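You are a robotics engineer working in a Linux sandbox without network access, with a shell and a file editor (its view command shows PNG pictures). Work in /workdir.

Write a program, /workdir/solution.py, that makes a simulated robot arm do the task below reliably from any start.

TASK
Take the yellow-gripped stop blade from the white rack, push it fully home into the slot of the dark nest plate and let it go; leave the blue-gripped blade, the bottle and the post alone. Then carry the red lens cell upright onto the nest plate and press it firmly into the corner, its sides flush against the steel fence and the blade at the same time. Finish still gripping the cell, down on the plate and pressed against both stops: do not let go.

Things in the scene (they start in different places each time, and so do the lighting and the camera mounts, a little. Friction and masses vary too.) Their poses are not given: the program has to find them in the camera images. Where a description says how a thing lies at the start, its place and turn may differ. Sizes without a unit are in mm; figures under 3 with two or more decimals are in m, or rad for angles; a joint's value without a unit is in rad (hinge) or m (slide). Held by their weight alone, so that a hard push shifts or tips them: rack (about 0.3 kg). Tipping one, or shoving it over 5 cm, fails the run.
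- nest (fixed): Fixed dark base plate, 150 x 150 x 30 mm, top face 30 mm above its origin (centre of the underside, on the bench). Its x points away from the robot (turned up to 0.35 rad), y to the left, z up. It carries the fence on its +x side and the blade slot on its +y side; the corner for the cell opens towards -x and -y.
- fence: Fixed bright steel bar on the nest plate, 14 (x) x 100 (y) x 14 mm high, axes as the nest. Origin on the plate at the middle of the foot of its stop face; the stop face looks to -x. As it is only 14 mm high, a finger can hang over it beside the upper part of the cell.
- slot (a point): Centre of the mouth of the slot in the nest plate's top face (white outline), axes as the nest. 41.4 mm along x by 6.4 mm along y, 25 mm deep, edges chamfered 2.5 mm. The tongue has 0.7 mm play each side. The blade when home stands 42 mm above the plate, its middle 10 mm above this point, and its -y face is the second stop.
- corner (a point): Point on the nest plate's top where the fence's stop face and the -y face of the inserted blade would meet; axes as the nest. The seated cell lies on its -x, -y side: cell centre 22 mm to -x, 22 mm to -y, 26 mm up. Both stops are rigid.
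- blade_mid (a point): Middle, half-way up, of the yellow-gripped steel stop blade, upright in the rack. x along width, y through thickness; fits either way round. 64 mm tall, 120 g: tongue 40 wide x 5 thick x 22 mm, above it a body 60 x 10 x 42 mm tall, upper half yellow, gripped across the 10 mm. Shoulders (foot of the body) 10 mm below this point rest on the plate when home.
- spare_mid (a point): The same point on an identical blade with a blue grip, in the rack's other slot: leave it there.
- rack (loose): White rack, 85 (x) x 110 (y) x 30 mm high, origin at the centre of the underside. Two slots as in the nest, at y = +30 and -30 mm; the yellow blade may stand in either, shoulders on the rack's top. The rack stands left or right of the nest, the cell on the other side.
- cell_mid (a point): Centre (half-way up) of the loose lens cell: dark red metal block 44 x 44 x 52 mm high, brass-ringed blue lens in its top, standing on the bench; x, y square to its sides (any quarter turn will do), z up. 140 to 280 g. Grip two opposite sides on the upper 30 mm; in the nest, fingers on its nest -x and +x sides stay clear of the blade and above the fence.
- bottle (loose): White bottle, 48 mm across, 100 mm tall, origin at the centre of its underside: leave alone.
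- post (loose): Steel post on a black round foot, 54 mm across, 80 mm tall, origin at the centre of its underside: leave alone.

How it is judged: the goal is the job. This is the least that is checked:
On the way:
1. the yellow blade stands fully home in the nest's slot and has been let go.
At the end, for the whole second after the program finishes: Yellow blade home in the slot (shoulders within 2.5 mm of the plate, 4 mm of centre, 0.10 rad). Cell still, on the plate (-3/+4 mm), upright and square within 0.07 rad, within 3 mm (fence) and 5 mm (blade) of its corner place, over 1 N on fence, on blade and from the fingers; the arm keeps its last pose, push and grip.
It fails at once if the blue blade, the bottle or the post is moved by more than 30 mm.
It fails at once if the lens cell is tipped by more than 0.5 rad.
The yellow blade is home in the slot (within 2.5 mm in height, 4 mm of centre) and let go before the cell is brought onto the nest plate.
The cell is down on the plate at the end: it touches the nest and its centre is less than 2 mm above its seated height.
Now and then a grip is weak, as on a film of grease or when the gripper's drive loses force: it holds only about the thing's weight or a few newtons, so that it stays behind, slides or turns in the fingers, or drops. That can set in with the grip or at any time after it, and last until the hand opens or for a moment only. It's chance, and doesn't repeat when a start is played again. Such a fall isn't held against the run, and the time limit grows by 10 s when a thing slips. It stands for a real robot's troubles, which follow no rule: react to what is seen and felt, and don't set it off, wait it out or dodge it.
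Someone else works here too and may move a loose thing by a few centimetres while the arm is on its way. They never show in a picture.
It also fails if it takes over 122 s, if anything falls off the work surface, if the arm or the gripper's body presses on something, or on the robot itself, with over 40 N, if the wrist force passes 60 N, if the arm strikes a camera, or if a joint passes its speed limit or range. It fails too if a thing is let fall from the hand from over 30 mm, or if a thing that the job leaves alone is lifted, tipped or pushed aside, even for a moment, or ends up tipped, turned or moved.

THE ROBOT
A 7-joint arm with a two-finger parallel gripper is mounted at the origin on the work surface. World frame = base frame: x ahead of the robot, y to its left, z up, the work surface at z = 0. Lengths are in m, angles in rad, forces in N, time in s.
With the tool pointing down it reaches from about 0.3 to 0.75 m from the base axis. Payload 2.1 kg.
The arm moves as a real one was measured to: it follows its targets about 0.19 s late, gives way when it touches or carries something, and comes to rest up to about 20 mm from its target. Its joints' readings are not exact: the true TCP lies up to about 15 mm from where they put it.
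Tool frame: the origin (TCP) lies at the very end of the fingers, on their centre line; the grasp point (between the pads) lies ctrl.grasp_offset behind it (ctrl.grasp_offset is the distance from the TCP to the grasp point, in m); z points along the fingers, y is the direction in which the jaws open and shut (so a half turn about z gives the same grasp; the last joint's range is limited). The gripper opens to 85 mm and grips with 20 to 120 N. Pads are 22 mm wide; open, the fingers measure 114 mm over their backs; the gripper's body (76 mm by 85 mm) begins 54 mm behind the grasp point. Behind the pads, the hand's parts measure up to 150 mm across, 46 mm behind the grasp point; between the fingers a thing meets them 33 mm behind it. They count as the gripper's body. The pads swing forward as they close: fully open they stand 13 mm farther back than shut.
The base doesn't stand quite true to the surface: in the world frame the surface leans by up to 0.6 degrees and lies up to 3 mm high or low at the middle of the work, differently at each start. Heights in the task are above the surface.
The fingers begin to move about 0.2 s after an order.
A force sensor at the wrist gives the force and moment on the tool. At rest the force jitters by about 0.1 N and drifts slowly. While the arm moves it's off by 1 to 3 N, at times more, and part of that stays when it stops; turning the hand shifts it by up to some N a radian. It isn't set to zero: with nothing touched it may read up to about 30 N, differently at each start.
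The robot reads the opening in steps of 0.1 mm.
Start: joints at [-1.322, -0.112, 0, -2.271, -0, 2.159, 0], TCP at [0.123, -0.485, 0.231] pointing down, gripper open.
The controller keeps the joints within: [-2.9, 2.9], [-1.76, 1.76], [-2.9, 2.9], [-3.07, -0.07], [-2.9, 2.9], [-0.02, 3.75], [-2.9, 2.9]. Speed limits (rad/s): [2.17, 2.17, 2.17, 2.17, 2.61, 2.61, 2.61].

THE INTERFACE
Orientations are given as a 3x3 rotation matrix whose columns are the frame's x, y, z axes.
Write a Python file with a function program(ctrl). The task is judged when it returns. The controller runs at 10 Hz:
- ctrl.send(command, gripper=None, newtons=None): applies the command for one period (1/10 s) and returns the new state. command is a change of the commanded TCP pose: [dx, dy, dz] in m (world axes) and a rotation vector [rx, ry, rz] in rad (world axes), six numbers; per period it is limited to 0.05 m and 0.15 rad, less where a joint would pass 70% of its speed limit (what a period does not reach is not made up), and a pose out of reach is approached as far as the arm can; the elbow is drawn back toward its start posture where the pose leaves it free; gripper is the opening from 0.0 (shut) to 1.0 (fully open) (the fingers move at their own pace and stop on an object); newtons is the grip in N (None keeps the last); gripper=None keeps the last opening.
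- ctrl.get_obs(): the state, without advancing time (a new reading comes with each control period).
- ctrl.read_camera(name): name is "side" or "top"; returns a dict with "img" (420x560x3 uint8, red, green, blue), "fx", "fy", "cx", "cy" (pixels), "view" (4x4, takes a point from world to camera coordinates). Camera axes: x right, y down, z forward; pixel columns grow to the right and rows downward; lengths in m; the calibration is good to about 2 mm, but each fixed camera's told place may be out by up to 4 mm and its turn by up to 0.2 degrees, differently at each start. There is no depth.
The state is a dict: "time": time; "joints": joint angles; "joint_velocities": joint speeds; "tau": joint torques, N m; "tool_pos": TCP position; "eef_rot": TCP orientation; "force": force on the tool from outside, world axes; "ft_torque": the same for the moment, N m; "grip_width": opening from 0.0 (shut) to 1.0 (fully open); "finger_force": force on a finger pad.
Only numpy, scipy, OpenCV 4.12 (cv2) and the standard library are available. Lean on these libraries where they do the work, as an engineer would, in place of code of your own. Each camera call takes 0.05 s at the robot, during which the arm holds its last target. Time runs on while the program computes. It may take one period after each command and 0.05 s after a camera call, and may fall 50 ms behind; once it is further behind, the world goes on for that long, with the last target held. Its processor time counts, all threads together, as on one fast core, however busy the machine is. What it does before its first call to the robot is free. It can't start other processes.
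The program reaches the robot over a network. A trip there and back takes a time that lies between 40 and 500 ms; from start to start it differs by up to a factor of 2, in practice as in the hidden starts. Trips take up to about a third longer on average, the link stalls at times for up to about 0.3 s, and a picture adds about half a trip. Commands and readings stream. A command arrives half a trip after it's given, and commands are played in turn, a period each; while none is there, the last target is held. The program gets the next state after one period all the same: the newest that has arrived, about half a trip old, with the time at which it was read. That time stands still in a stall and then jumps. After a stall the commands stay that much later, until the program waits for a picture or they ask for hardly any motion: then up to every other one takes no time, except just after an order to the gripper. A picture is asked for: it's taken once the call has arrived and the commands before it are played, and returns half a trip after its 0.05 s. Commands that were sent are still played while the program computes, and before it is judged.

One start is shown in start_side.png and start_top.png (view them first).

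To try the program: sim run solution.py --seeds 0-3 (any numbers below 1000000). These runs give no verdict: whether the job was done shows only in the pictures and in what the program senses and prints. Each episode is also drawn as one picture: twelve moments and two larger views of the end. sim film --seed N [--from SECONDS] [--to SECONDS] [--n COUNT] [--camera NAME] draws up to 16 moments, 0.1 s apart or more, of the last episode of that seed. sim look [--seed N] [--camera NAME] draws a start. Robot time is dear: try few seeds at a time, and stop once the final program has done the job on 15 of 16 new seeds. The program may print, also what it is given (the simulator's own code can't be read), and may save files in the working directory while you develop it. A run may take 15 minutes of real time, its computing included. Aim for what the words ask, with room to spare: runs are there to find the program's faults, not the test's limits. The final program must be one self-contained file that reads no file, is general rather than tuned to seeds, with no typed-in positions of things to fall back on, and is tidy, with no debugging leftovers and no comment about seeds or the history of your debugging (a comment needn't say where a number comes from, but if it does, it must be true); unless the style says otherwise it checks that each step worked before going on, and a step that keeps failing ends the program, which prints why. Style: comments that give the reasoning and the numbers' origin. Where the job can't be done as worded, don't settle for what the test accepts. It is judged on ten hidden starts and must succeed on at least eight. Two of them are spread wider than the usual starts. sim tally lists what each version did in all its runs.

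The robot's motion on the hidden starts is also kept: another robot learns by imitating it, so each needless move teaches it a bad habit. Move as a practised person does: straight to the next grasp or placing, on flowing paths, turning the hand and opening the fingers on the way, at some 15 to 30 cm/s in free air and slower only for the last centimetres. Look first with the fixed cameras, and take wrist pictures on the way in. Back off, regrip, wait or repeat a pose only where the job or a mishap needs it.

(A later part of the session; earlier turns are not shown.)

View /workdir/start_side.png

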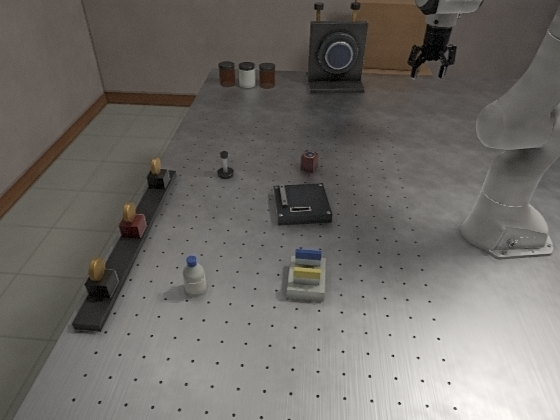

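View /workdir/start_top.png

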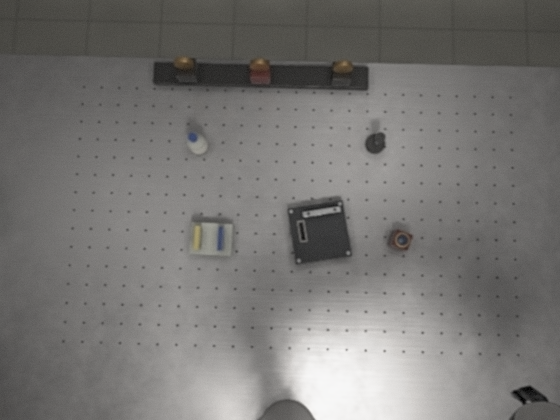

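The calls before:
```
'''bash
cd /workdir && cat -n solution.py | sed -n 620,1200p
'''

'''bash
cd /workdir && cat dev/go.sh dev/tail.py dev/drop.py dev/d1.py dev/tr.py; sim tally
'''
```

```text
   620	    def hand(self, q, x=None):
   621	        x = self.x if x is None else x
   622	        return frame(x[7:10], x[10:13]) @ self.base @ kinematics(q + JOINT_ERROR + x[:7])[0]
   623	
   624	    def gripped(self, q, thing):
   625	        self.grasp, self.x[13:] = (q, thing), 0
   626	        self.allow_slip(self.FIRM)
   627	
   628	    def allow_slip(self, spread):
   629	        self.P[13:], self.P[:, 13:] = 0, 0
   630	        self.P[13:, 13:] = np.diag(np.square(spread))
   631	
   632	    def in_hand(self, x=None):
   633	        """The thing's pose in the hand: as at the grasp, but centred and squared by the pads."""
   634	        x = self.x if x is None else x
   635	        q, thing = self.grasp
   636	        T = inv(self.hand(q, x)) @ thing
   637	        across = T[:3, abs(T[1, :3]).argmax()]
   638	        T = moved(T, np.r_[0, -T[1, 3], 0, np.cross(across, (0, np.sign(across[1]), 0))])
   639	        return frame((x[13], 0, x[14]), (0, x[15], 0)) @ T
   640	
   641	    def held(self, q, x=None):
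   642	        return self.hand(q, x) @ self.in_hand(x)
   643	
   644	    def update(self, predict, seen, noise, gate=np.inf):
   645	        """Take in that predict(x) was seen, unless that is over `gate` deviations off."""
   646	        now = predict(self.x)
   647	        H = np.array([predict(self.x + d) - now for d in np.eye(16) * 1e-4]).T / 1e-4
   648	        S, miss = H @ self.P @ H.T + np.diag(np.square(noise)), seen - now
   649	        if miss @ inv(S) @ miss > gate ** 2:
   650	            return False
   651	        gain = self.P @ H.T @ inv(S)
   652	        self.x, self.P = self.x + gain @ miss, self.P - gain @ H @ self.P
   653	        return True
   654	
   655	    def see_hand(self, view, q, q_rate):
   656	        mark, noise = MARKS[view.name]
   657	        T = self.hand(q)
   658	        if T[2, 2] > -0.95:  # The marks are known only for a hand that points down.
   659	            return
   660	        points, outside = mark(view, T, q)
   661	        shift = edge_shift(view, points, outside)
   662	        if shift is None:
   663	            return
   664	        middle, expected = apply(inv(T), points.mean(0)), view.project(points.mean(0))
   665	        # Picture and reading may be a period apart, which counts while the arm still moves.
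   666	        noise = np.hypot(noise, view.project(apply(self.hand(q + PERIOD * q_rate), middle)) - expected)
   667	        sighting = (lambda x: view.project(apply(self.hand(q, x), middle))), expected + shift, noise
   668	        if not self.update(*sighting, gate=5) and view.name == "top":
   669	            # The cap is hard to mistake, so it is JOINT_ERROR that must give way.
   670	            self.P[:7, :7] += 0.01 ** 2 * np.eye(7)
   671	            self.update(*sighting, gate=5)
   672	
   673	
   674	# ---------------------------------------------------------------------------- moving the arm
   675	# The arm acts as springs at the joints and at the flange, against dry friction and a sag (N m).
   676	# These round values match the joint torques logged in slow test moves.
   677	
   678	JOINT_SPRING = np.diag([40, 30, 50, 25, 35, 25, 10])
   679	FLANGE_SPRING = np.diag([400, 400, 400, 15, 15, 15])
   680	FRICTION = np.array([0.9, 1.0, 0.68, 0.9, 0.73, 0.76, 0.44])
   681	SAG = np.array([0, -2.15, 0.33, 0.82, 0.05, 0.16, 0.04])
   682	ELBOW_RETURN = 0.075  # per period, from the same logs
   683	START_JOINTS = np.array([-1.322, -0.112, 0, -2.271, 0, 2.159, 0])
   684	DEADLINE = 118
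   685	
   686	
   687	class Arm:
   688	    """Leads the hand along poses in the bench frame.
   689	
   690	    Each command is the wanted pose plus the stretch of the springs that carries friction, sag,
   691	    the `load` and the wanted `push` on the surroundings. What error remains is fed back along
   692	    the axes set in `servo`; in contact they are switched off, so that the arm gives way.
   693	    """
   694	
   695	    def __init__(self, ctrl, belief):
   696	        self.ctrl, self.belief, self.obs = ctrl, belief, ctrl.get_obs()
   697	        self.q = self.joints.copy()  # the readings that are wanted
   698	        self.command = kinematics(START_JOINTS)[0]
   699	        self.drag = np.clip(self.spring() @ (START_JOINTS - self.q) - SAG, -FRICTION, FRICTION)
   700	        self.servo, self.trim, self.push, self.load = np.ones(6), np.zeros(6), np.zeros(3), 0.0
   701	        self.trail = deque(maxlen=10)  # Readings follow the commands by up to a second.
   702	        self.zero, self.order = self.obs["force"], (None, None)
   703	
   704	    @property
   705	    def joints(self):
   706	        return self.obs["joints"]
   707	
   708	    @property
   709	    def pose(self):
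   710	        return self.belief.hand(self.joints)
   711	
   712	    @property
   713	    def target(self):
   714	        return self.belief.hand(self.q)
   715	
   716	    @property
   717	    def width(self):
   718	        return self.obs["grip_width"] * STROKE
   719	
   720	    @property
   721	    def force(self):
   722	        return self.obs["force"] - self.zero
   723	
   724	    @property
   725	    def speed(self):
   726	        return norm(kinematics(self.joints)[1][:3] @ self.obs["joint_velocities"])
   727	
   728	    def tare(self):
   729	        self.zero = self.obs["force"]
   730	
   731	    def follow_zero(self):
   732	        """In free air, follow the sensor's drift, too slowly to swallow a contact."""
   733	        self.zero = self.zero + 0.25 * np.clip(self.force, -1.5, 1.5)
   734	
   735	    def spring(self):
   736	        J = kinematics(self.q, FLANGE)[1]
   737	        return JOINT_SPRING + J.T @ FLANGE_SPRING @ J
   738	
   739	    def fingers(self, width, newtons=None):
   740	        """Order the gripper with the next step."""
   741	        self.order = width / STROKE, newtons
   742	
   743	    def step(self, target=None):
   744	        target, before = self.target if target is None else target, self.q
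   745	        J = kinematics(self.q)[1]
   746	        self.q = self.q - (np.eye(7) - pinv(J) @ J)[2] * ELBOW_RETURN * self.q[2]
   747	        for _ in range(2):
   748	            self.q = self.q + pinv(kinematics(self.q)[1]) @ between(self.target, target)
   749	        wanted, J = kinematics(self.q)
   750	
   751	        # The delay is not known, so only what lies outside the whole recent path counts as error.
   752	        self.trail.append(wanted)
   753	        errors = between(kinematics(self.joints)[0], np.array(self.trail))
   754	        error = np.clip(0, errors.min(0), errors.max(0)) * self.servo
   755	        # Lean on each joint's friction the way it has to go. Short of the full friction, that
   756	        # cannot drive a joint past its goal, so this fast loop does not hunt despite the delay.
   757	        self.drag += FRICTION * ((self.q - before) / 0.001 + pinv(J) @ error / 0.004)
   758	        self.drag = np.clip(self.drag, -FRICTION, FRICTION)
   759	        if norm(errors[0, :3] - errors[-1, :3]) < 0.06:  # The errors of fast moves pass by themselves.
   760	            self.trim += 0.07 * np.clip(error, -0.004, 0.004)
   761	
   762	        torque = SAG + 0.95 * self.drag + J[:3].T @ (self.push + (0, 0, self.load))
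   763	        change = between(self.command, moved(wanted, J @ np.linalg.solve(self.spring(), torque) + self.trim))
   764	        change /= max(1, norm(change[:3]) / 0.045, norm(change[3:]) / 0.14)  # What is cut off is lost.
   765	        self.command = moved(self.command, change)
   766	        self.obs, self.order = self.ctrl.send(change, *self.order), (None, None)
   767	        if self.obs["time"] > DEADLINE:
   768	            raise Failure("out of time")
   769	
   770	    def relax(self, push=(0, 0, 0)):
   771	        """Make where the hand is its target, with no more than the given push."""
   772	        self.push = np.array(push, float)
   773	        self.step(self.pose)
   774	
   775	    def travel(self, legs, stop=None):
   776	        """Flow through the (pose, speed) legs; False if stop() ended that early.
   777	
   778	        The path is smoothed over 0.7 s, which rounds its corners and keeps the acceleration near
   779	        a tenth of g, so that even a weak grip has a chance.
   780	        """
   781	        knots, times = [self.target], [0.0]
   782	        for pose, speed in legs:
   783	            leg = between(knots[-1], pose)
   784	            knots.append(pose)
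   785	            times.append(times[-1] + max(norm(leg[:3]) / speed, norm(leg[3:]) / TURN, 1e-3))
   786	        knots = np.array(knots)
   787	        t = np.clip(np.arange(-2, np.ceil(times[-1] / PERIOD) + 4) * PERIOD, 0, times[-1])
   788	        places = np.array([np.interp(t, times, axis) for axis in knots[:, :3, 3].T]).T
   789	        turns = Slerp(times, Rotation.from_matrix(knots[:, :3, :3]))(t).as_matrix().reshape(-1, 9)
   790	        window = np.hanning(9)[1:-1]
   791	        for point in convolve1d(np.c_[places, turns], window / window.sum(), axis=0, mode="nearest"):
   792	            self.step(frame(point[:3], rotvec(point[3:].reshape(3, 3))))
   793	            if stop and stop():
   794	                return False
   795	        return True
   796	
   797	    def wait(self, periods, until=lambda: False):
   798	        for _ in range(periods):
   799	            if until():
   800	                return True
   801	            self.step()
   802	        return until()
   803	
   804	
   805	# ---------------------------------------------------------------------------- the job
   806	
   807	class Job:
   808	    def __init__(self, ctrl):
   809	        self.ctrl = ctrl
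   810	        views = [View(name, ctrl.read_camera(name)) for name in ("top", "side")]
   811	        self.belief = Belief(calibrate(views))
   812	        self.camera_poses = {view.name: view.pose for view in views}
   813	        self.nest, self.racked = find_nest(views), find_rack(views)
   814	        if self.nest is None or self.racked is None:
   815	            raise Failure("the nest or the blades were not found")
   816	        self.cell = find_cell(views, self.nest)
   817	        if self.cell is None:
   818	            raise Failure("the cell was not found")
   819	        self.bystanders = find_bystanders(views, self.nest, self.racked, self.cell)
   820	        self.home = self.nest @ flat(*SLOT)
   821	        self.fallen = None       # the blade's pose after a fall
   822	        self.holding = None      # the size of what is between the fingers
   823	        self.squeezed = False    # whether this grip has been tightened
   824	        self.blade_is_home = False
   825	        self.caution = 0.0       # extra room beside the blade for setting the cell down
   826	        self.arm = Arm(ctrl, self.belief)
   827	
   828	    def run(self):
   829	        self.repeat(self.place_blade, self.recover_blade, "placing the blade")
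   830	        self.repeat(self.place_cell, self.recover_cell, "placing the cell")
   831	
   832	    def repeat(self, step, recover, what):
   833	        for tries_left in range(5, -1, -1):
   834	            try:
   835	                return step()
   836	            except Mishap as mishap:
   837	                print(f"{self.arm.obs['time']:.1f} s, {what}: {mishap}")
   838	                if not tries_left:
   839	                    raise Failure(f"{what} keeps failing: {mishap}") from None
   840	                recover(mishap.in_place)
   841	
   842	    # ------------------------------------------------------------------------ shared moves
   843	
   844	    def look(self, *names):
   845	        """Take pictures, and learn from each where the hand is."""
   846	        arm, views = self.arm, []
   847	        for name in names:
   848	            view = View(name, self.ctrl.read_camera(name))
   849	            view.pose, arm.obs = self.camera_poses[name], self.ctrl.get_obs()
   850	            self.belief.see_hand(view, arm.joints, arm.obs["joint_velocities"])
   851	            views.append(view)
   852	        return views
   853	
   854	    def hand_outline(self, view, both=True):
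   855	        return draw_hand(view, self.arm.pose, self.arm.width, both)
   856	
   857	    def held(self, origin):
   858	        """Position of the held thing in the given frame."""
   859	        return (inv(origin) @ self.belief.held(self.arm.joints))[:3, 3]
   860	
   861	    def top_on_way(self, goal, half_width):
   862	        """Height of the tallest fixture or bystander near the straight way to the goal."""
   863	        line = np.linspace(self.arm.target[:2, 3], goal[:2, 3], 40)
   864	        return max([PLATE + 0.014] + [top for xy, radius, top in self.bystanders
   865	                                      if norm(line - xy, axis=1).min() < radius + half_width + 0.025])
   866	
   867	    def cross(self, goal, z):
   868	        """Legs up to height z and over to above the goal, bowed out where the base is near."""
   869	        start, end = at_height(self.arm.target, max(z, self.arm.target[2, 3])), at_height(goal, z)
   870	        # Half-way the hand points down, and its heading is the plain mean of the two: that is
   871	        # the way round that stays inside the last joint's range.
   872	        middle = flat(0, 0, (yaw_of(pointing_down(start)) + yaw_of(pointing_down(end))) / 2) @ DOWN
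   873	        middle[:3, 3] = (start[:3, 3] + end[:3, 3]) / 2
   874	        middle[:2, 3] *= max(1, min(0.42, norm(end[:2, 3])) / norm(middle[:2, 3]))
   875	        return [(start, FAST), (middle, FAST), (end, FAST)]
   876	
   877	    def bumped(self):
   878	        self.arm.follow_zero()
   879	        return norm(self.arm.force) > 9  # Three times the sensor's usual error while moving.
   880	
   881	    def move(self, legs):
   882	        """Travel through free air; meeting anything or losing the held thing is a mishap."""
   883	        self.arm.servo[:] = 1
   884	        if not self.arm.travel(legs, lambda: self.bumped() or self.lost()):
   885	            self.check_hold()
   886	            self.arm.relax()
   887	            raise Mishap("met something on the way")
   888	
   889	    def reach(self, grip, above):
   890	        """Come down around a thing, and see the fingertips pass its top before going on."""
   891	        arm = self.arm
   892	        self.move([(raised(grip, above), NEAR), (raised(grip, 0.008), NEAR), (grip, SLOW)])
   893	        if not arm.wait(10, lambda: arm.pose[2, 3] < grip[2, 3] + 0.012) or self.bumped():
   894	            arm.relax()
   895	            raise Mishap("a finger came down on something")
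   896	
   897	    def close_on(self, thing, size):
   898	        arm = self.arm
   899	        arm.servo[:] = 0
   900	        arm.fingers(0, GRIP)
   901	        if not arm.wait(16, lambda: arm.obs["finger_force"] > 0.8 * GRIP and abs(arm.width - size) < 0.003):
   902	            raise Mishap("the fingers did not get a firm hold", in_place=abs(arm.width - size) < 0.003)
< truncated lines 284-332 >
...):
   952	        if self.blade_is_home:
   953	            return
   954	        if not self.holding:
   955	            self.take_blade() if self.fallen is None else self.take_fallen_blade()
   956	        self.carry_blade()
   957	        self.insert_blade()
   958	
   959	    def sight_rack(self, side):
   960	        xy = spot(side, "yellow", [("grip", grip_box(self.racked))], 35)
   961	        return fit_rack([side], xy, yaw_of(self.racked), self.hand_outline(side))
   962	
   963	    def take_blade(self):
   964	        def grip():
   965	            return flat(*self.racked[:2, 3], wrap(yaw_of(self.racked), np.pi), PLATE + BLADE_GRIP) @ DOWN
   966	
   967	        arm = self.arm
   968	        arm.fingers(0.045)  # leaves a finger the same room to either blade, 17 mm
   969	        # One stop, 36 mm over the blade, shows both the hand and whether the rack was moved.
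   970	        self.move(self.cross(grip(), 0.145) + [(raised(grip(), 0.065), NEAR)])
   971	        arm.wait(2)
   972	        seen = self.sight_rack(self.look("top", "side")[1])
   973	        if seen is None:
   974	            raise Mishap("the yellow blade is not in the rack")
   975	        change = between(self.racked, seen)
   976	        if norm(change[:3]) > 0.003 or abs(change[5]) > 0.08:  # Else the first, clear view is better.
   977	            self.racked = seen
   978	        self.reach(grip(), 0.055)
   979	        self.close_on(raised(grip(), -BLADE_GRIP) @ DOWN, BLADE)
   980	        arm.load = 1.2
   981	
   982	    def grip_across(self, blade, angle):
   983	        """Hand pose on the ends of a lying blade's body, at this angle to the blade's own axis."""
   984	        # The pads' lowest corner stays 1 mm off the ground; at 26 mm they will clear the fence.
   985	        pads = blade @ frame((0, 0.004 - 0.011 * abs(np.cos(angle)), 0.026), (angle, 0, 0))
   986	        return [pads @ flat(0, 0, turn) @ DOWN @ frame((0, 0, pad_setback(WIDE))) for turn in (np.pi / 2, -np.pi / 2)]
   987	
   988	    def close_across(self, blade):
   989	        arm = self.arm
   990	        arm.wait(10, lambda: norm(between(arm.pose, arm.target)[:3]) < 0.0015 and arm.speed < 0.01)
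   991	        self.close_on(blade, WIDE)
   992	        self.belief.allow_slip((0.0015, 0.0015, 0.03))
   993	        arm.load = 1.2
   994	
   995	    def take_fallen_blade(self):
   996	        """Get hold of a fallen blade so that a leaning hand can stand it in the slot.
   997	
   998	        The hand takes it pointing down, which needs the least room and suits the wrist anywhere.
   999	        One that lay flat is then laid on the plate and taken again, the hand leaning 45 degrees
  1000	        over the yellow end: leaning as far the other way, clear of the camera, stands it up.
  1001	        """
  1002	        arm, blade = self.arm, self.fallen
  1003	        angle = np.arccos(blade[2, 2])
  1004	        # Either way round is the same grip: take the one that asks less of the last joint.
  1005	        grip = min(self.grip_across(blade, angle), key=last_joint_turn)
  1006	        arm.fingers(0.08)
  1007	        self.move(self.cross(grip, 0.13) + [(raised(grip, 0.06), NEAR)])
  1008	        self.reach(grip, 0.04)
  1009	        self.close_across(blade)
  1010	        if angle < 0.9:
  1011	            return
  1012	        laid = self.nest @ frame((-0.015, -0.025, BLADE / 2), (-np.pi / 2, 0, 0))  # Open fingers clear the fence.
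  1013	        goal = laid @ inv(self.belief.in_hand())
  1014	        z = max(self.top_on_way(goal, 0.04), PLATE + BLADE_TOP) + 0.035
  1015	        self.move(self.cross(goal, z) + [(raised(goal, 0.01), NEAR), (goal, SLOW)])
  1016	        arm.wait(4)
  1017	        self.let_go(0.08)
  1018	        grip = min(self.grip_across(laid, np.pi / 4), key=lambda T: norm(between(goal, T)[3:]))
  1019	        self.move([(raised(grip, 0.006), SLOW), (grip, SLOW)])
  1020	        self.close_across(laid)
  1021	
  1022	    def blade_goal(self, height=0.0, x=0.0, y=0.0):
  1023	        """Hand pose that has the blade at this offset from home; the fingers stay off the plate."""
  1024	        goal = self.home @ frame((x, y + AIM, height)) @ inv(self.belief.in_hand())
  1025	        return at_height(goal, max(goal[2, 3], PLATE + 0.003))
  1026	
  1027	    def see_blade(self, side):
  1028	        """Find the blade in the fingers; return the angle by which it turned since last seen."""
  1029	        arm, belief = self.arm, self.belief
  1030	        held, front = belief.held(arm.joints), self.hand_outline(side, both=False)
  1031	
  1032	        def pose(s):  # shifted and turned in its own plane, about the middle of the yellow
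  1033	            return held @ frame((s[0], 0, YELLOW_MID + s[1]), (0, s[2], 0)) @ frame((0, 0, -YELLOW_MID))
  1034	
  1035	        def draw(view, s):
  1036	            return draw_blade(view, pose(s), 3, np.clip(pose(s)[2, 3] - PLATE, 0.001, TONGUE))
  1037	
  1038	        def picture_of(T):  # the yellow's middle and slope
  1039	            a, b = side.project(apply(T, [(-0.03, 0, YELLOW_MID), (0.03, 0, YELLOW_MID)]))
  1040	            return np.r_[(a + b) / 2, (b - a)[1]]
  1041	
  1042	        # Colour finds it however far it has slipped; the edges of the steel then make it exact.
  1043	        wide = Window(side, grip_box(held), 16, CHROMA, front=front)
  1044	        starts = [(0, z, turn) for z in np.arange(-0.024, 0.025, 0.006) for turn in (0, -0.3, 0.3)]
  1045	        s = min(starts, key=lambda s: wide.residual([("grip", grip_box(pose(s)))]).var())
  1046	        s, quality = fit([wide], lambda view, s: draw_grip(view, pose(s)), s, (0.002, 0.002, 0.05), 4)
  1047	        if quality < 0.6:  # Not made out: the arm's readings and touch have to do.
  1048	            return 0.0
  1049	        for soften in (1.0, 0):
  1050	            windows = [Window(side, grip_box(pose(s)), 8, CHROMA, front=front),
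  1051	                       Window(side, blade_box(pose(s)), 4, LUMA, front=front, back=draw_nest(side, self.nest),
  1052	                              soften=soften)]
  1053	            s, _ = fit(windows, draw, s, (0.001, 0.001, 0.03), 4)
  1054	        if abs(s[2]) < 0.08:  # within the angle's scatter; the place is surer with the angle fixed
  1055	            s = np.r_[fit(windows, lambda view, s: draw(view, (*s, 0)), s[:2], (0.001, 0.001), 3)[0], 0]
  1056	        sighting = (lambda x: picture_of(belief.held(arm.joints, x))), picture_of(pose(s)), (0.25, 0.25, 0.6)
  1057	        if not belief.update(*sighting, gate=4):
  1058	            for _ in range(2):  # A large turn is not linear.
  1059	                belief.allow_slip(belief.LOOSE)
  1060	                belief.update(*sighting)
  1061	        return s[2]
  1062	
  1063	    def carry_blade(self):
  1064	        arm, hover = self.arm, TONGUE + 0.018
  1065	        goal = self.blade_goal(hover)
  1066	        # Straight out of the rack, then with the tongue 25 mm over everything, the blue blade too.
  1067	        z = max(self.top_on_way(goal, 0.02), PLATE + BLADE_TOP) + 0.025 + goal[2, 3] - PLATE - hover + TONGUE
  1068	        self.move([(raised(arm.target, 0.035), NEAR)] + self.cross(goal, max(z, arm.target[2, 3] + 0.04))
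  1069	                  + [(goal, NEAR)])
  1070	        arm.wait(2)
  1071	        views = self.look("top", "side")
  1072	        self.check_hold()
  1073	        if abs(self.see_blade(views[1])) > 0.12:  # It turned in the fingers: set it upright, look again.
  1074	            self.move([(self.blade_goal(hover), NEAR)])
  1075	            arm.wait(4)
  1076	            self.see_blade(self.look("side")[0])
  1077	
  1078	    def insert_blade(self):
  1079	        arm = self.arm
  1080	        arm.tare()
  1081	        # Led by position until the tongue is 6 mm in, past the chamfer, then pushed by force.
  1082	        arm.travel([(self.blade_goal(TONGUE + 0.009), SLOW), (self.blade_goal(TONGUE - 0.006), 0.03)])
  1083	        height = self.push_blade()
  1084	        tries = 0
  1085	        while height > TONGUE - 0.008:  # Not past the chamfer: it would topple if let go.
  1086	            if tries == 4:
  1087	                raise Failure("the tongue does not find the slot")
  1088	            print(f"{arm.obs['time']:.1f} s: the tongue missed the slot, feeling for it")
  1089	            self.feel_for_slot(tries)
  1090	            height, tries = self.push_blade(), tries + 1
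  1091	        self.let_go(max(0.045, self.holding + 0.02))
  1092	        if height > 0.002:  # Let go, it most likely drops home; a clear view will tell.
  1093	            raise Mishap("the blade is in the slot but was not seen to be home")
  1094	        self.blade_is_home = True
  1095	
  1096	    def push_blade(self):
  1097	        """Push straight down with 10 N until the blade stops; return its height above home.
  1098	
  1099	        A target set far below would also push the hand outward, as the springs are not alike in
  1100	        all directions; so the target follows the hand. The chamfer has too much friction to
  1101	        guide by itself: a tongue that catches on it is rocked with 4 N, and slides the easy way.
  1102	        """
  1103	        arm = self.arm
  1104	        arm.servo[:] = 0
  1105	        floor, down, caught = self.blade_goal()[2, 3], -arm.push[2], 0
  1106	        for _ in range(40):
  1107	            caught = caught + 1 if arm.force[2] > 2.5 and arm.speed < 0.006 else 0
  1108	            down, phase = min(down + 2.5, 7 if caught else 10), caught * np.pi / 4
  1109	            sideways = 4 * np.array([np.cos(phase), np.sin(phase)]) if caught > 1 else (0, 0)
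  1110	            arm.push = self.nest[:3, :3] @ (*sideways, -down)
  1111	            arm.step(at_height(arm.target, min(arm.target[2, 3], max(arm.pose[2, 3], floor))))
  1112	            if arm.pose[2, 3] < floor + 0.003 or caught > 16 or self.lost():
  1113	                break
  1114	        side = self.look("side")[0]  # A weak grip lets the hand go down without the blade.
  1115	        self.check_hold()
  1116	        if abs(self.held(self.home)[2] - TONGUE) < 0.002 and arm.force[2] > 5:
  1117	            # On top of the plate. That fixes the height, and so lets the picture tell the offset.
  1118	            self.belief.update(lambda x: self.belief.held(arm.joints, x)[2:3, 3], PLATE + TONGUE, [0.0008])
  1119	        self.see_blade(side)
  1120	        return self.held(self.home)[2]
  1121	
  1122	    def feel_for_slot(self, tries):
  1123	        """Slide the tongue lightly over the slot, wider at each try, until it drops in."""
  1124	        arm = self.arm
  1125	        _, y, height = self.held(self.home)
  1126	        x, sweep = (0, 0.003, -0.003, 0)[tries], np.copysign(0.004 + 0.001 * tries, -y)
  1127	        arm.relax((0, 0, -4))
  1128	        arm.servo[:] = 1, 1, 0, 1, 1, 1
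  1129	        arm.travel([(self.blade_goal(height, x, y), 0.008) for y in (0, sweep, -sweep)],
  1130	                   lambda: self.held(self.home)[2] < height - 0.003 or self.lost())
  1131	        arm.relax((0, 0, -4))
  1132	
  1133	    def recover_blade(self, in_place):
  1134	        if self.holding:  # It met something, perhaps because it hangs lower than was thought.
  1135	            self.back_off(0.025)
  1136	            self.arm.wait(4)
  1137	            self.see_blade(self.look("side")[0])
  1138	            return
  1139	        self.let_go(0.045 if self.fallen is None else 0.08)
  1140	        if in_place and self.fallen is None:
  1141	            return
  1142	        views = self.survey()
  1143	        self.blade_is_home, racked = self.stands_home(views), find_rack(views)
  1144	        if racked is not None:
  1145	            self.racked, self.fallen = racked, None
  1146	        elif not self.blade_is_home:
  1147	            self.fallen = find_fallen_blade(views, self.nest)
  1148	            if self.fallen is None:
  1149	                raise Failure("the blade fell and cannot be made out")
  1150	
  1151	    def stands_home(self, views):
  1152	        windows = [Window(view, grip_box(self.home), 8, CHROMA) for view in views]
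  1153	        shift, quality = fit(windows, lambda view, p: draw_grip(view, self.home @ frame(p)), (0, 0, 0), [0.001] * 3)
  1154	        return quality > 0.8 and abs(shift).max() < 0.0025 and shows(views[1], self.home, "yellow")
  1155	
  1156	    # ------------------------------------------------------------------------ the cell
  1157	
  1158	    def place_cell(self):
  1159	        if not self.holding:
  1160	            self.take_cell()
  1161	        self.carry_cell()
  1162	        for tries_left in (3, 2, 1, 0):
  1163	            if self.press_cell():
  1164	                return
  1165	            if not tries_left:
  1166	                raise Failure("the cell does not seat in the corner")
  1167	            print(f"{self.arm.obs['time']:.1f} s: the cell shifted in the fingers, taking a new hold")
  1168	            self.regrip_cell(SEAT)
  1169	
  1170	    def cell_grip(self, yaw):
  1171	        """The grip on the cell's sides that is nearest to this heading."""
  1172	        yaw += wrap(yaw_of(self.cell) - yaw, np.pi / 2)
  1173	        return flat(*self.cell[:2, 3], yaw, self.cell[2, 3] + CELL_GRIP) @ DOWN
  1174	
  1175	    def best_cell_grip(self):
  1176	        """Of the two grips on the way to a quarter turn, the one with room for the fingers.
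  1177	
  1178	        If both have 12 mm of room, it is the one that asks less of the last joint.
  1179	        """
  1180	        def merit(grip):
  1181	            tips = apply(inv(self.nest) @ grip, [(x, y, 0) for x in (-0.011, 0.011) for y in (-0.05, 0.05)])
  1182	            if self.cell[2, 3] == 0:
  1183	                gaps = [abs(tips[:, :2]).max(1).min() - 0.075]
  1184	            else:  # On the plate it is the blade that is in the way.
  1185	                gaps = [np.maximum(abs(tips[:, :2] - SLOT) - (0.03, 0.005), 0).max(1).min()]
  1186	            knuckles = apply(grip, [(0, -0.06, 0), (0, 0.06, 0)])[:, :2]
  1187	            gaps += [norm(knuckles - xy, axis=1).min() - radius - 0.02 for xy, radius, _ in self.bystanders]
  1188	            return 200 * min(gaps + [0.012]) - last_joint_turn(grip)
  1189	
  1190	        return max((self.cell_grip(yaw_of(self.nest) + turn) for turn in (-np.pi / 4, np.pi / 4)), key=merit)
  1191	
  1192	    def sight_cell(self, side):
  1193	        return fit_cell([side], self.cell[:2, 3], self.cell[2, 3], 35, self.hand_outline(side))
  1194	
  1195	    def take_cell(self):
  1196	        arm, grip = self.arm, self.best_cell_grip()
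  1197	        arm.fingers(max(0.07, arm.width))
  1198	        z = max(self.top_on_way(grip, 0.045), PLATE + BLADE_TOP, self.cell[2, 3] + 0.054) + 0.03
  1199	        # It may have been moved meanwhile, so stop 32 mm over it for a look.
  1200	        self.move(self.cross(grip, z) + [(raised(grip, 0.06), NEAR)])
```

```text
#!/bin/bash
cd /workdir; cat solution.py dev/tail.py $2 > dev/try.py; sim run dev/try.py --seeds $1

import pickle as _p, zlib as _z, traceback as _tb
np.set_printoptions(precision=1,suppress=True,linewidth=200)
_program=program
_L={'steps':[],'pics':[],'marks':[]}
_HOOK=[]
class _Rec:
    def __init__(s,c): s.c=c;s.grasp_offset=c.grasp_offset
    def get_obs(s): return s.c.get_obs()
    def send(s,*a):
        for h in _HOOK: a=h(*a)
        return s.c.send(*a)
    def read_camera(s,n):
        r=s.c.read_camera(n);_L['pics'].append((n,r,s.c.get_obs(),len(_L['steps'])));return r
_step=Arm.step
def _st(s,t=None):
    _step(s,t);b=s.belief
    _L['steps'].append(dict(q=s.q.copy(),obs=s.obs,cmd=s.command,trim=s.trim.copy(),drag=s.drag.copy(),x=b.x.copy(),zero=s.zero,push=s.push.copy(),load=s.load,grasp=b.grasp))
    j=_L.get('job')
    if j and j.holding:
        w=s.obs['finger_force']<45
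        if w!=_L.get('weak',False): print('  %.1f WEAK'%s.obs['time'],w,round(s.obs['finger_force'],1))
        _L['weak']=w
Arm.step=_st
def _wrap(name,extra):
    f=getattr(Job,name)
    def g(s,*a,**k):
        _L['job']=s;_L['phase']=name;r=f(s,*a,**k);A=s.arm
        print('  %.1f'%A.obs['time'],name,extra(s,r),'F',s.nest[:3,:3].T@A.force,'ff',round(A.obs['finger_force']));return r
    setattr(Job,name,g)
_e=lambda s,r:between(s.arm.target,s.arm.pose)*1e3
for _n in('close_on','feel_for_slot','survey'):_wrap(_n,_e)
_wrap('see_blade',lambda s,r:'%s slip %s'%(s.held(s.home)*1e3,s.belief.x[13:]*1e3))
_wrap('sight_cell',lambda s,r:None if r is None else (r-s.cell)[:2,3]*1e3)
_wrap('sight_rack',lambda s,r:None if r is None else between(s.racked,r)[[0,1,5]]*1e3)
_wrap('carry_cell',lambda s,r:s.cell_offset()*1e3)
_wrap('press_cell',lambda s,r:'%s %s tilt %s'%(r,s.cell_offset()*1e3,between(s.on_plate(0,0),s.belief.held(s.arm.joints))[3:]*1e3))
_cb=Job.carry_blade
def _cb2(s): _L['phase']='carry_blade';return _cb(s)
Job.carry_blade=_cb2
def program(ctrl):
    try: _program(_Rec(ctrl))
    except Exception: print(_tb.format_exc())
    _Rec(ctrl).read_camera('side');_L.pop('job',None)
    key='%08x'%_z.crc32(_L['pics'][0][1]['view'].tobytes());print('KEY',key)
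    _p.dump(_L,open('/workdir/data/%s_%s.pkl'%('inj' if _HOOK else 'run',key),'wb'))
def _drop(cmd,g=None,n=None):
    j=_L.get('job')
    if j is None or not j.holding and 'dk' not in _L: return cmd,g,n
    if 'dk' not in _L and (j.holding==CELL)==(_WHAT=='cell'):
        P=j.arm.pose[:3,3];P0=j.belief.grasp[1][:3,3];d=norm(P[:2]-P0[:2]);goal=j.home[:2,3]
        if d>_FRAC*norm(goal-P0[:2]): _L['dk']=0;print('  DROP at',P*1e3)
    if 'dk' in _L and _L['dk']<4:
        _L['dk']+=1
        if _L['dk']==1: return cmd,(j.holding+.006)/STROKE,n
        if _L['dk']==4: return cmd,0.,n
        return cmd,None,None
    return cmd,g,n
_HOOK.append(_drop)
_ff=find_fallen_blade
def find_fallen_blade(*a):
    r=_ff(*a);print('  fallen',None if r is None else (r[:3,3]*1e3,r[:3,2]*100));return r
_WHAT='blade';_FRAC=0.02
def _drop(cmd,g=None,n=None):
    j=_L.get('job')
    if j is None or not j.holding and 'dk' not in _L: return cmd,g,n
    if 'dk' not in _L and (j.holding==CELL)==(_WHAT=='cell'):
        P=j.arm.pose[:3,3];P0=j.belief.grasp[1][:3,3];d=norm(P[:2]-P0[:2]);goal=j.home[:2,3]
        if d>_FRAC*norm(goal-P0[:2]): _L['dk']=0;print('  DROP at',P*1e3)
    if 'dk' in _L and _L['dk']<4:
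        _L['dk']+=1
        if _L['dk']==1: return cmd,(j.holding+.006)/STROKE,n
        if _L['dk']==4: return cmd,0.,n
        return cmd,None,None
    return cmd,g,n
_HOOK.append(_drop)
_ff=find_fallen_blade
def find_fallen_blade(*a):
    r=_ff(*a);print('  fallen',None if r is None else (r[:3,3]*1e3,r[:3,2]*100));return r
from pv import *
P=[]
for key in sys.argv[3:]:
    L,V,B=load(key);st=[s for s in L['steps'] if float(sys.argv[1])<=s['obs']['time']<=float(sys.argv[2])]
    t=np.array([s['obs']['time'] for s in st]);ref=np.array([S.kinematics(s['q'])[0] for s in st]);me=np.array([S.kinematics(s['obs']['joints'])[0] for s in st])
    e=np.array([S.between(a,b) for a,b in zip(ref,me)])
    P+=[(key+' err mm',t,np.clip(e[:,:3]*1e3,-8,8)),('rot',t,np.clip(e[:,3:]*1e3,-25,25)),('z',t,np.c_[ref[:,2,3],me[:,2,3]]*1e3),('F,finger/10',t,np.array([np.r_[s['obs']['force']-s['zero'],s['obs']['finger_force']/10] for s in st])),('w',t,np.array([min(s['obs']['grip_width']*85,46) if s['obs']['grip_width']>.2 else 36+s['obs']['grip_width']*85 for s in st]).clip(41,47)),('drag',t,np.array([s['drag'] for s in st]))]
plot(P,'pics/p.png',H=200 if len(P)<7 else 150)
version 1, dev/cap.py: 4 runs, on seeds 0-3; peak wrist force 0 N, highest fall 0 mm, largest shift of a thing to be left alone 0 mm
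version 2, dev/cap.py: 12 runs, on seeds 4-15; peak wrist force 0 N, highest fall 0 mm, largest shift of a thing to be left alone 0 mm
version 3, dev/e1.py: 2 runs, on seeds 0-1; peak wrist force 2 N, highest fall 0 mm, largest shift of a thing to be left alone 0 mm
version 4, dev/try.py: 1 runs, on seeds 0; peak wrist force 18 N, highest fall 52 mm, largest shift of a thing to be left alone 7 mm
version 5, dev/try.py: 3 runs, on seeds 11-12,15; peak wrist force 21 N, highest fall 0 mm, largest shift of a thing to be left alone 7 mm
version 6, dev/try.py: 3 runs, on seeds 1-3; peak wrist force 18 N, highest fall 0 mm, largest shift of a thing to be left alone 5 mm
version 7, dev/try.py: 5 runs, on seeds 4-8; peak wrist force 17 N, highest fall 0 mm, largest shift of a thing to be left alone 1 mm
version 8, dev/try.py: 6 runs, on seeds 9-14; peak wrist force 16 N, highest fall 0 mm, largest shift of a thing to be left alone 3 mm
version 9, dev/try.py: 2 runs, on seeds 3,5; peak wrist force 14 N, highest fall 73 mm, largest shift of a thing to be left alone 14 mm
version 10, dev/try.py: 1 runs, on seeds 3; peak wrist force 16 N, highest fall 64 mm, largest shift of a thing to be left alone 1 mm
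version 11, dev/try.py: 1 runs, on seeds 15; peak wrist force 12 N, highest fall 30 mm, largest shift of a thing to be left alone 3 mm
The program as it stands hasn't run.
```

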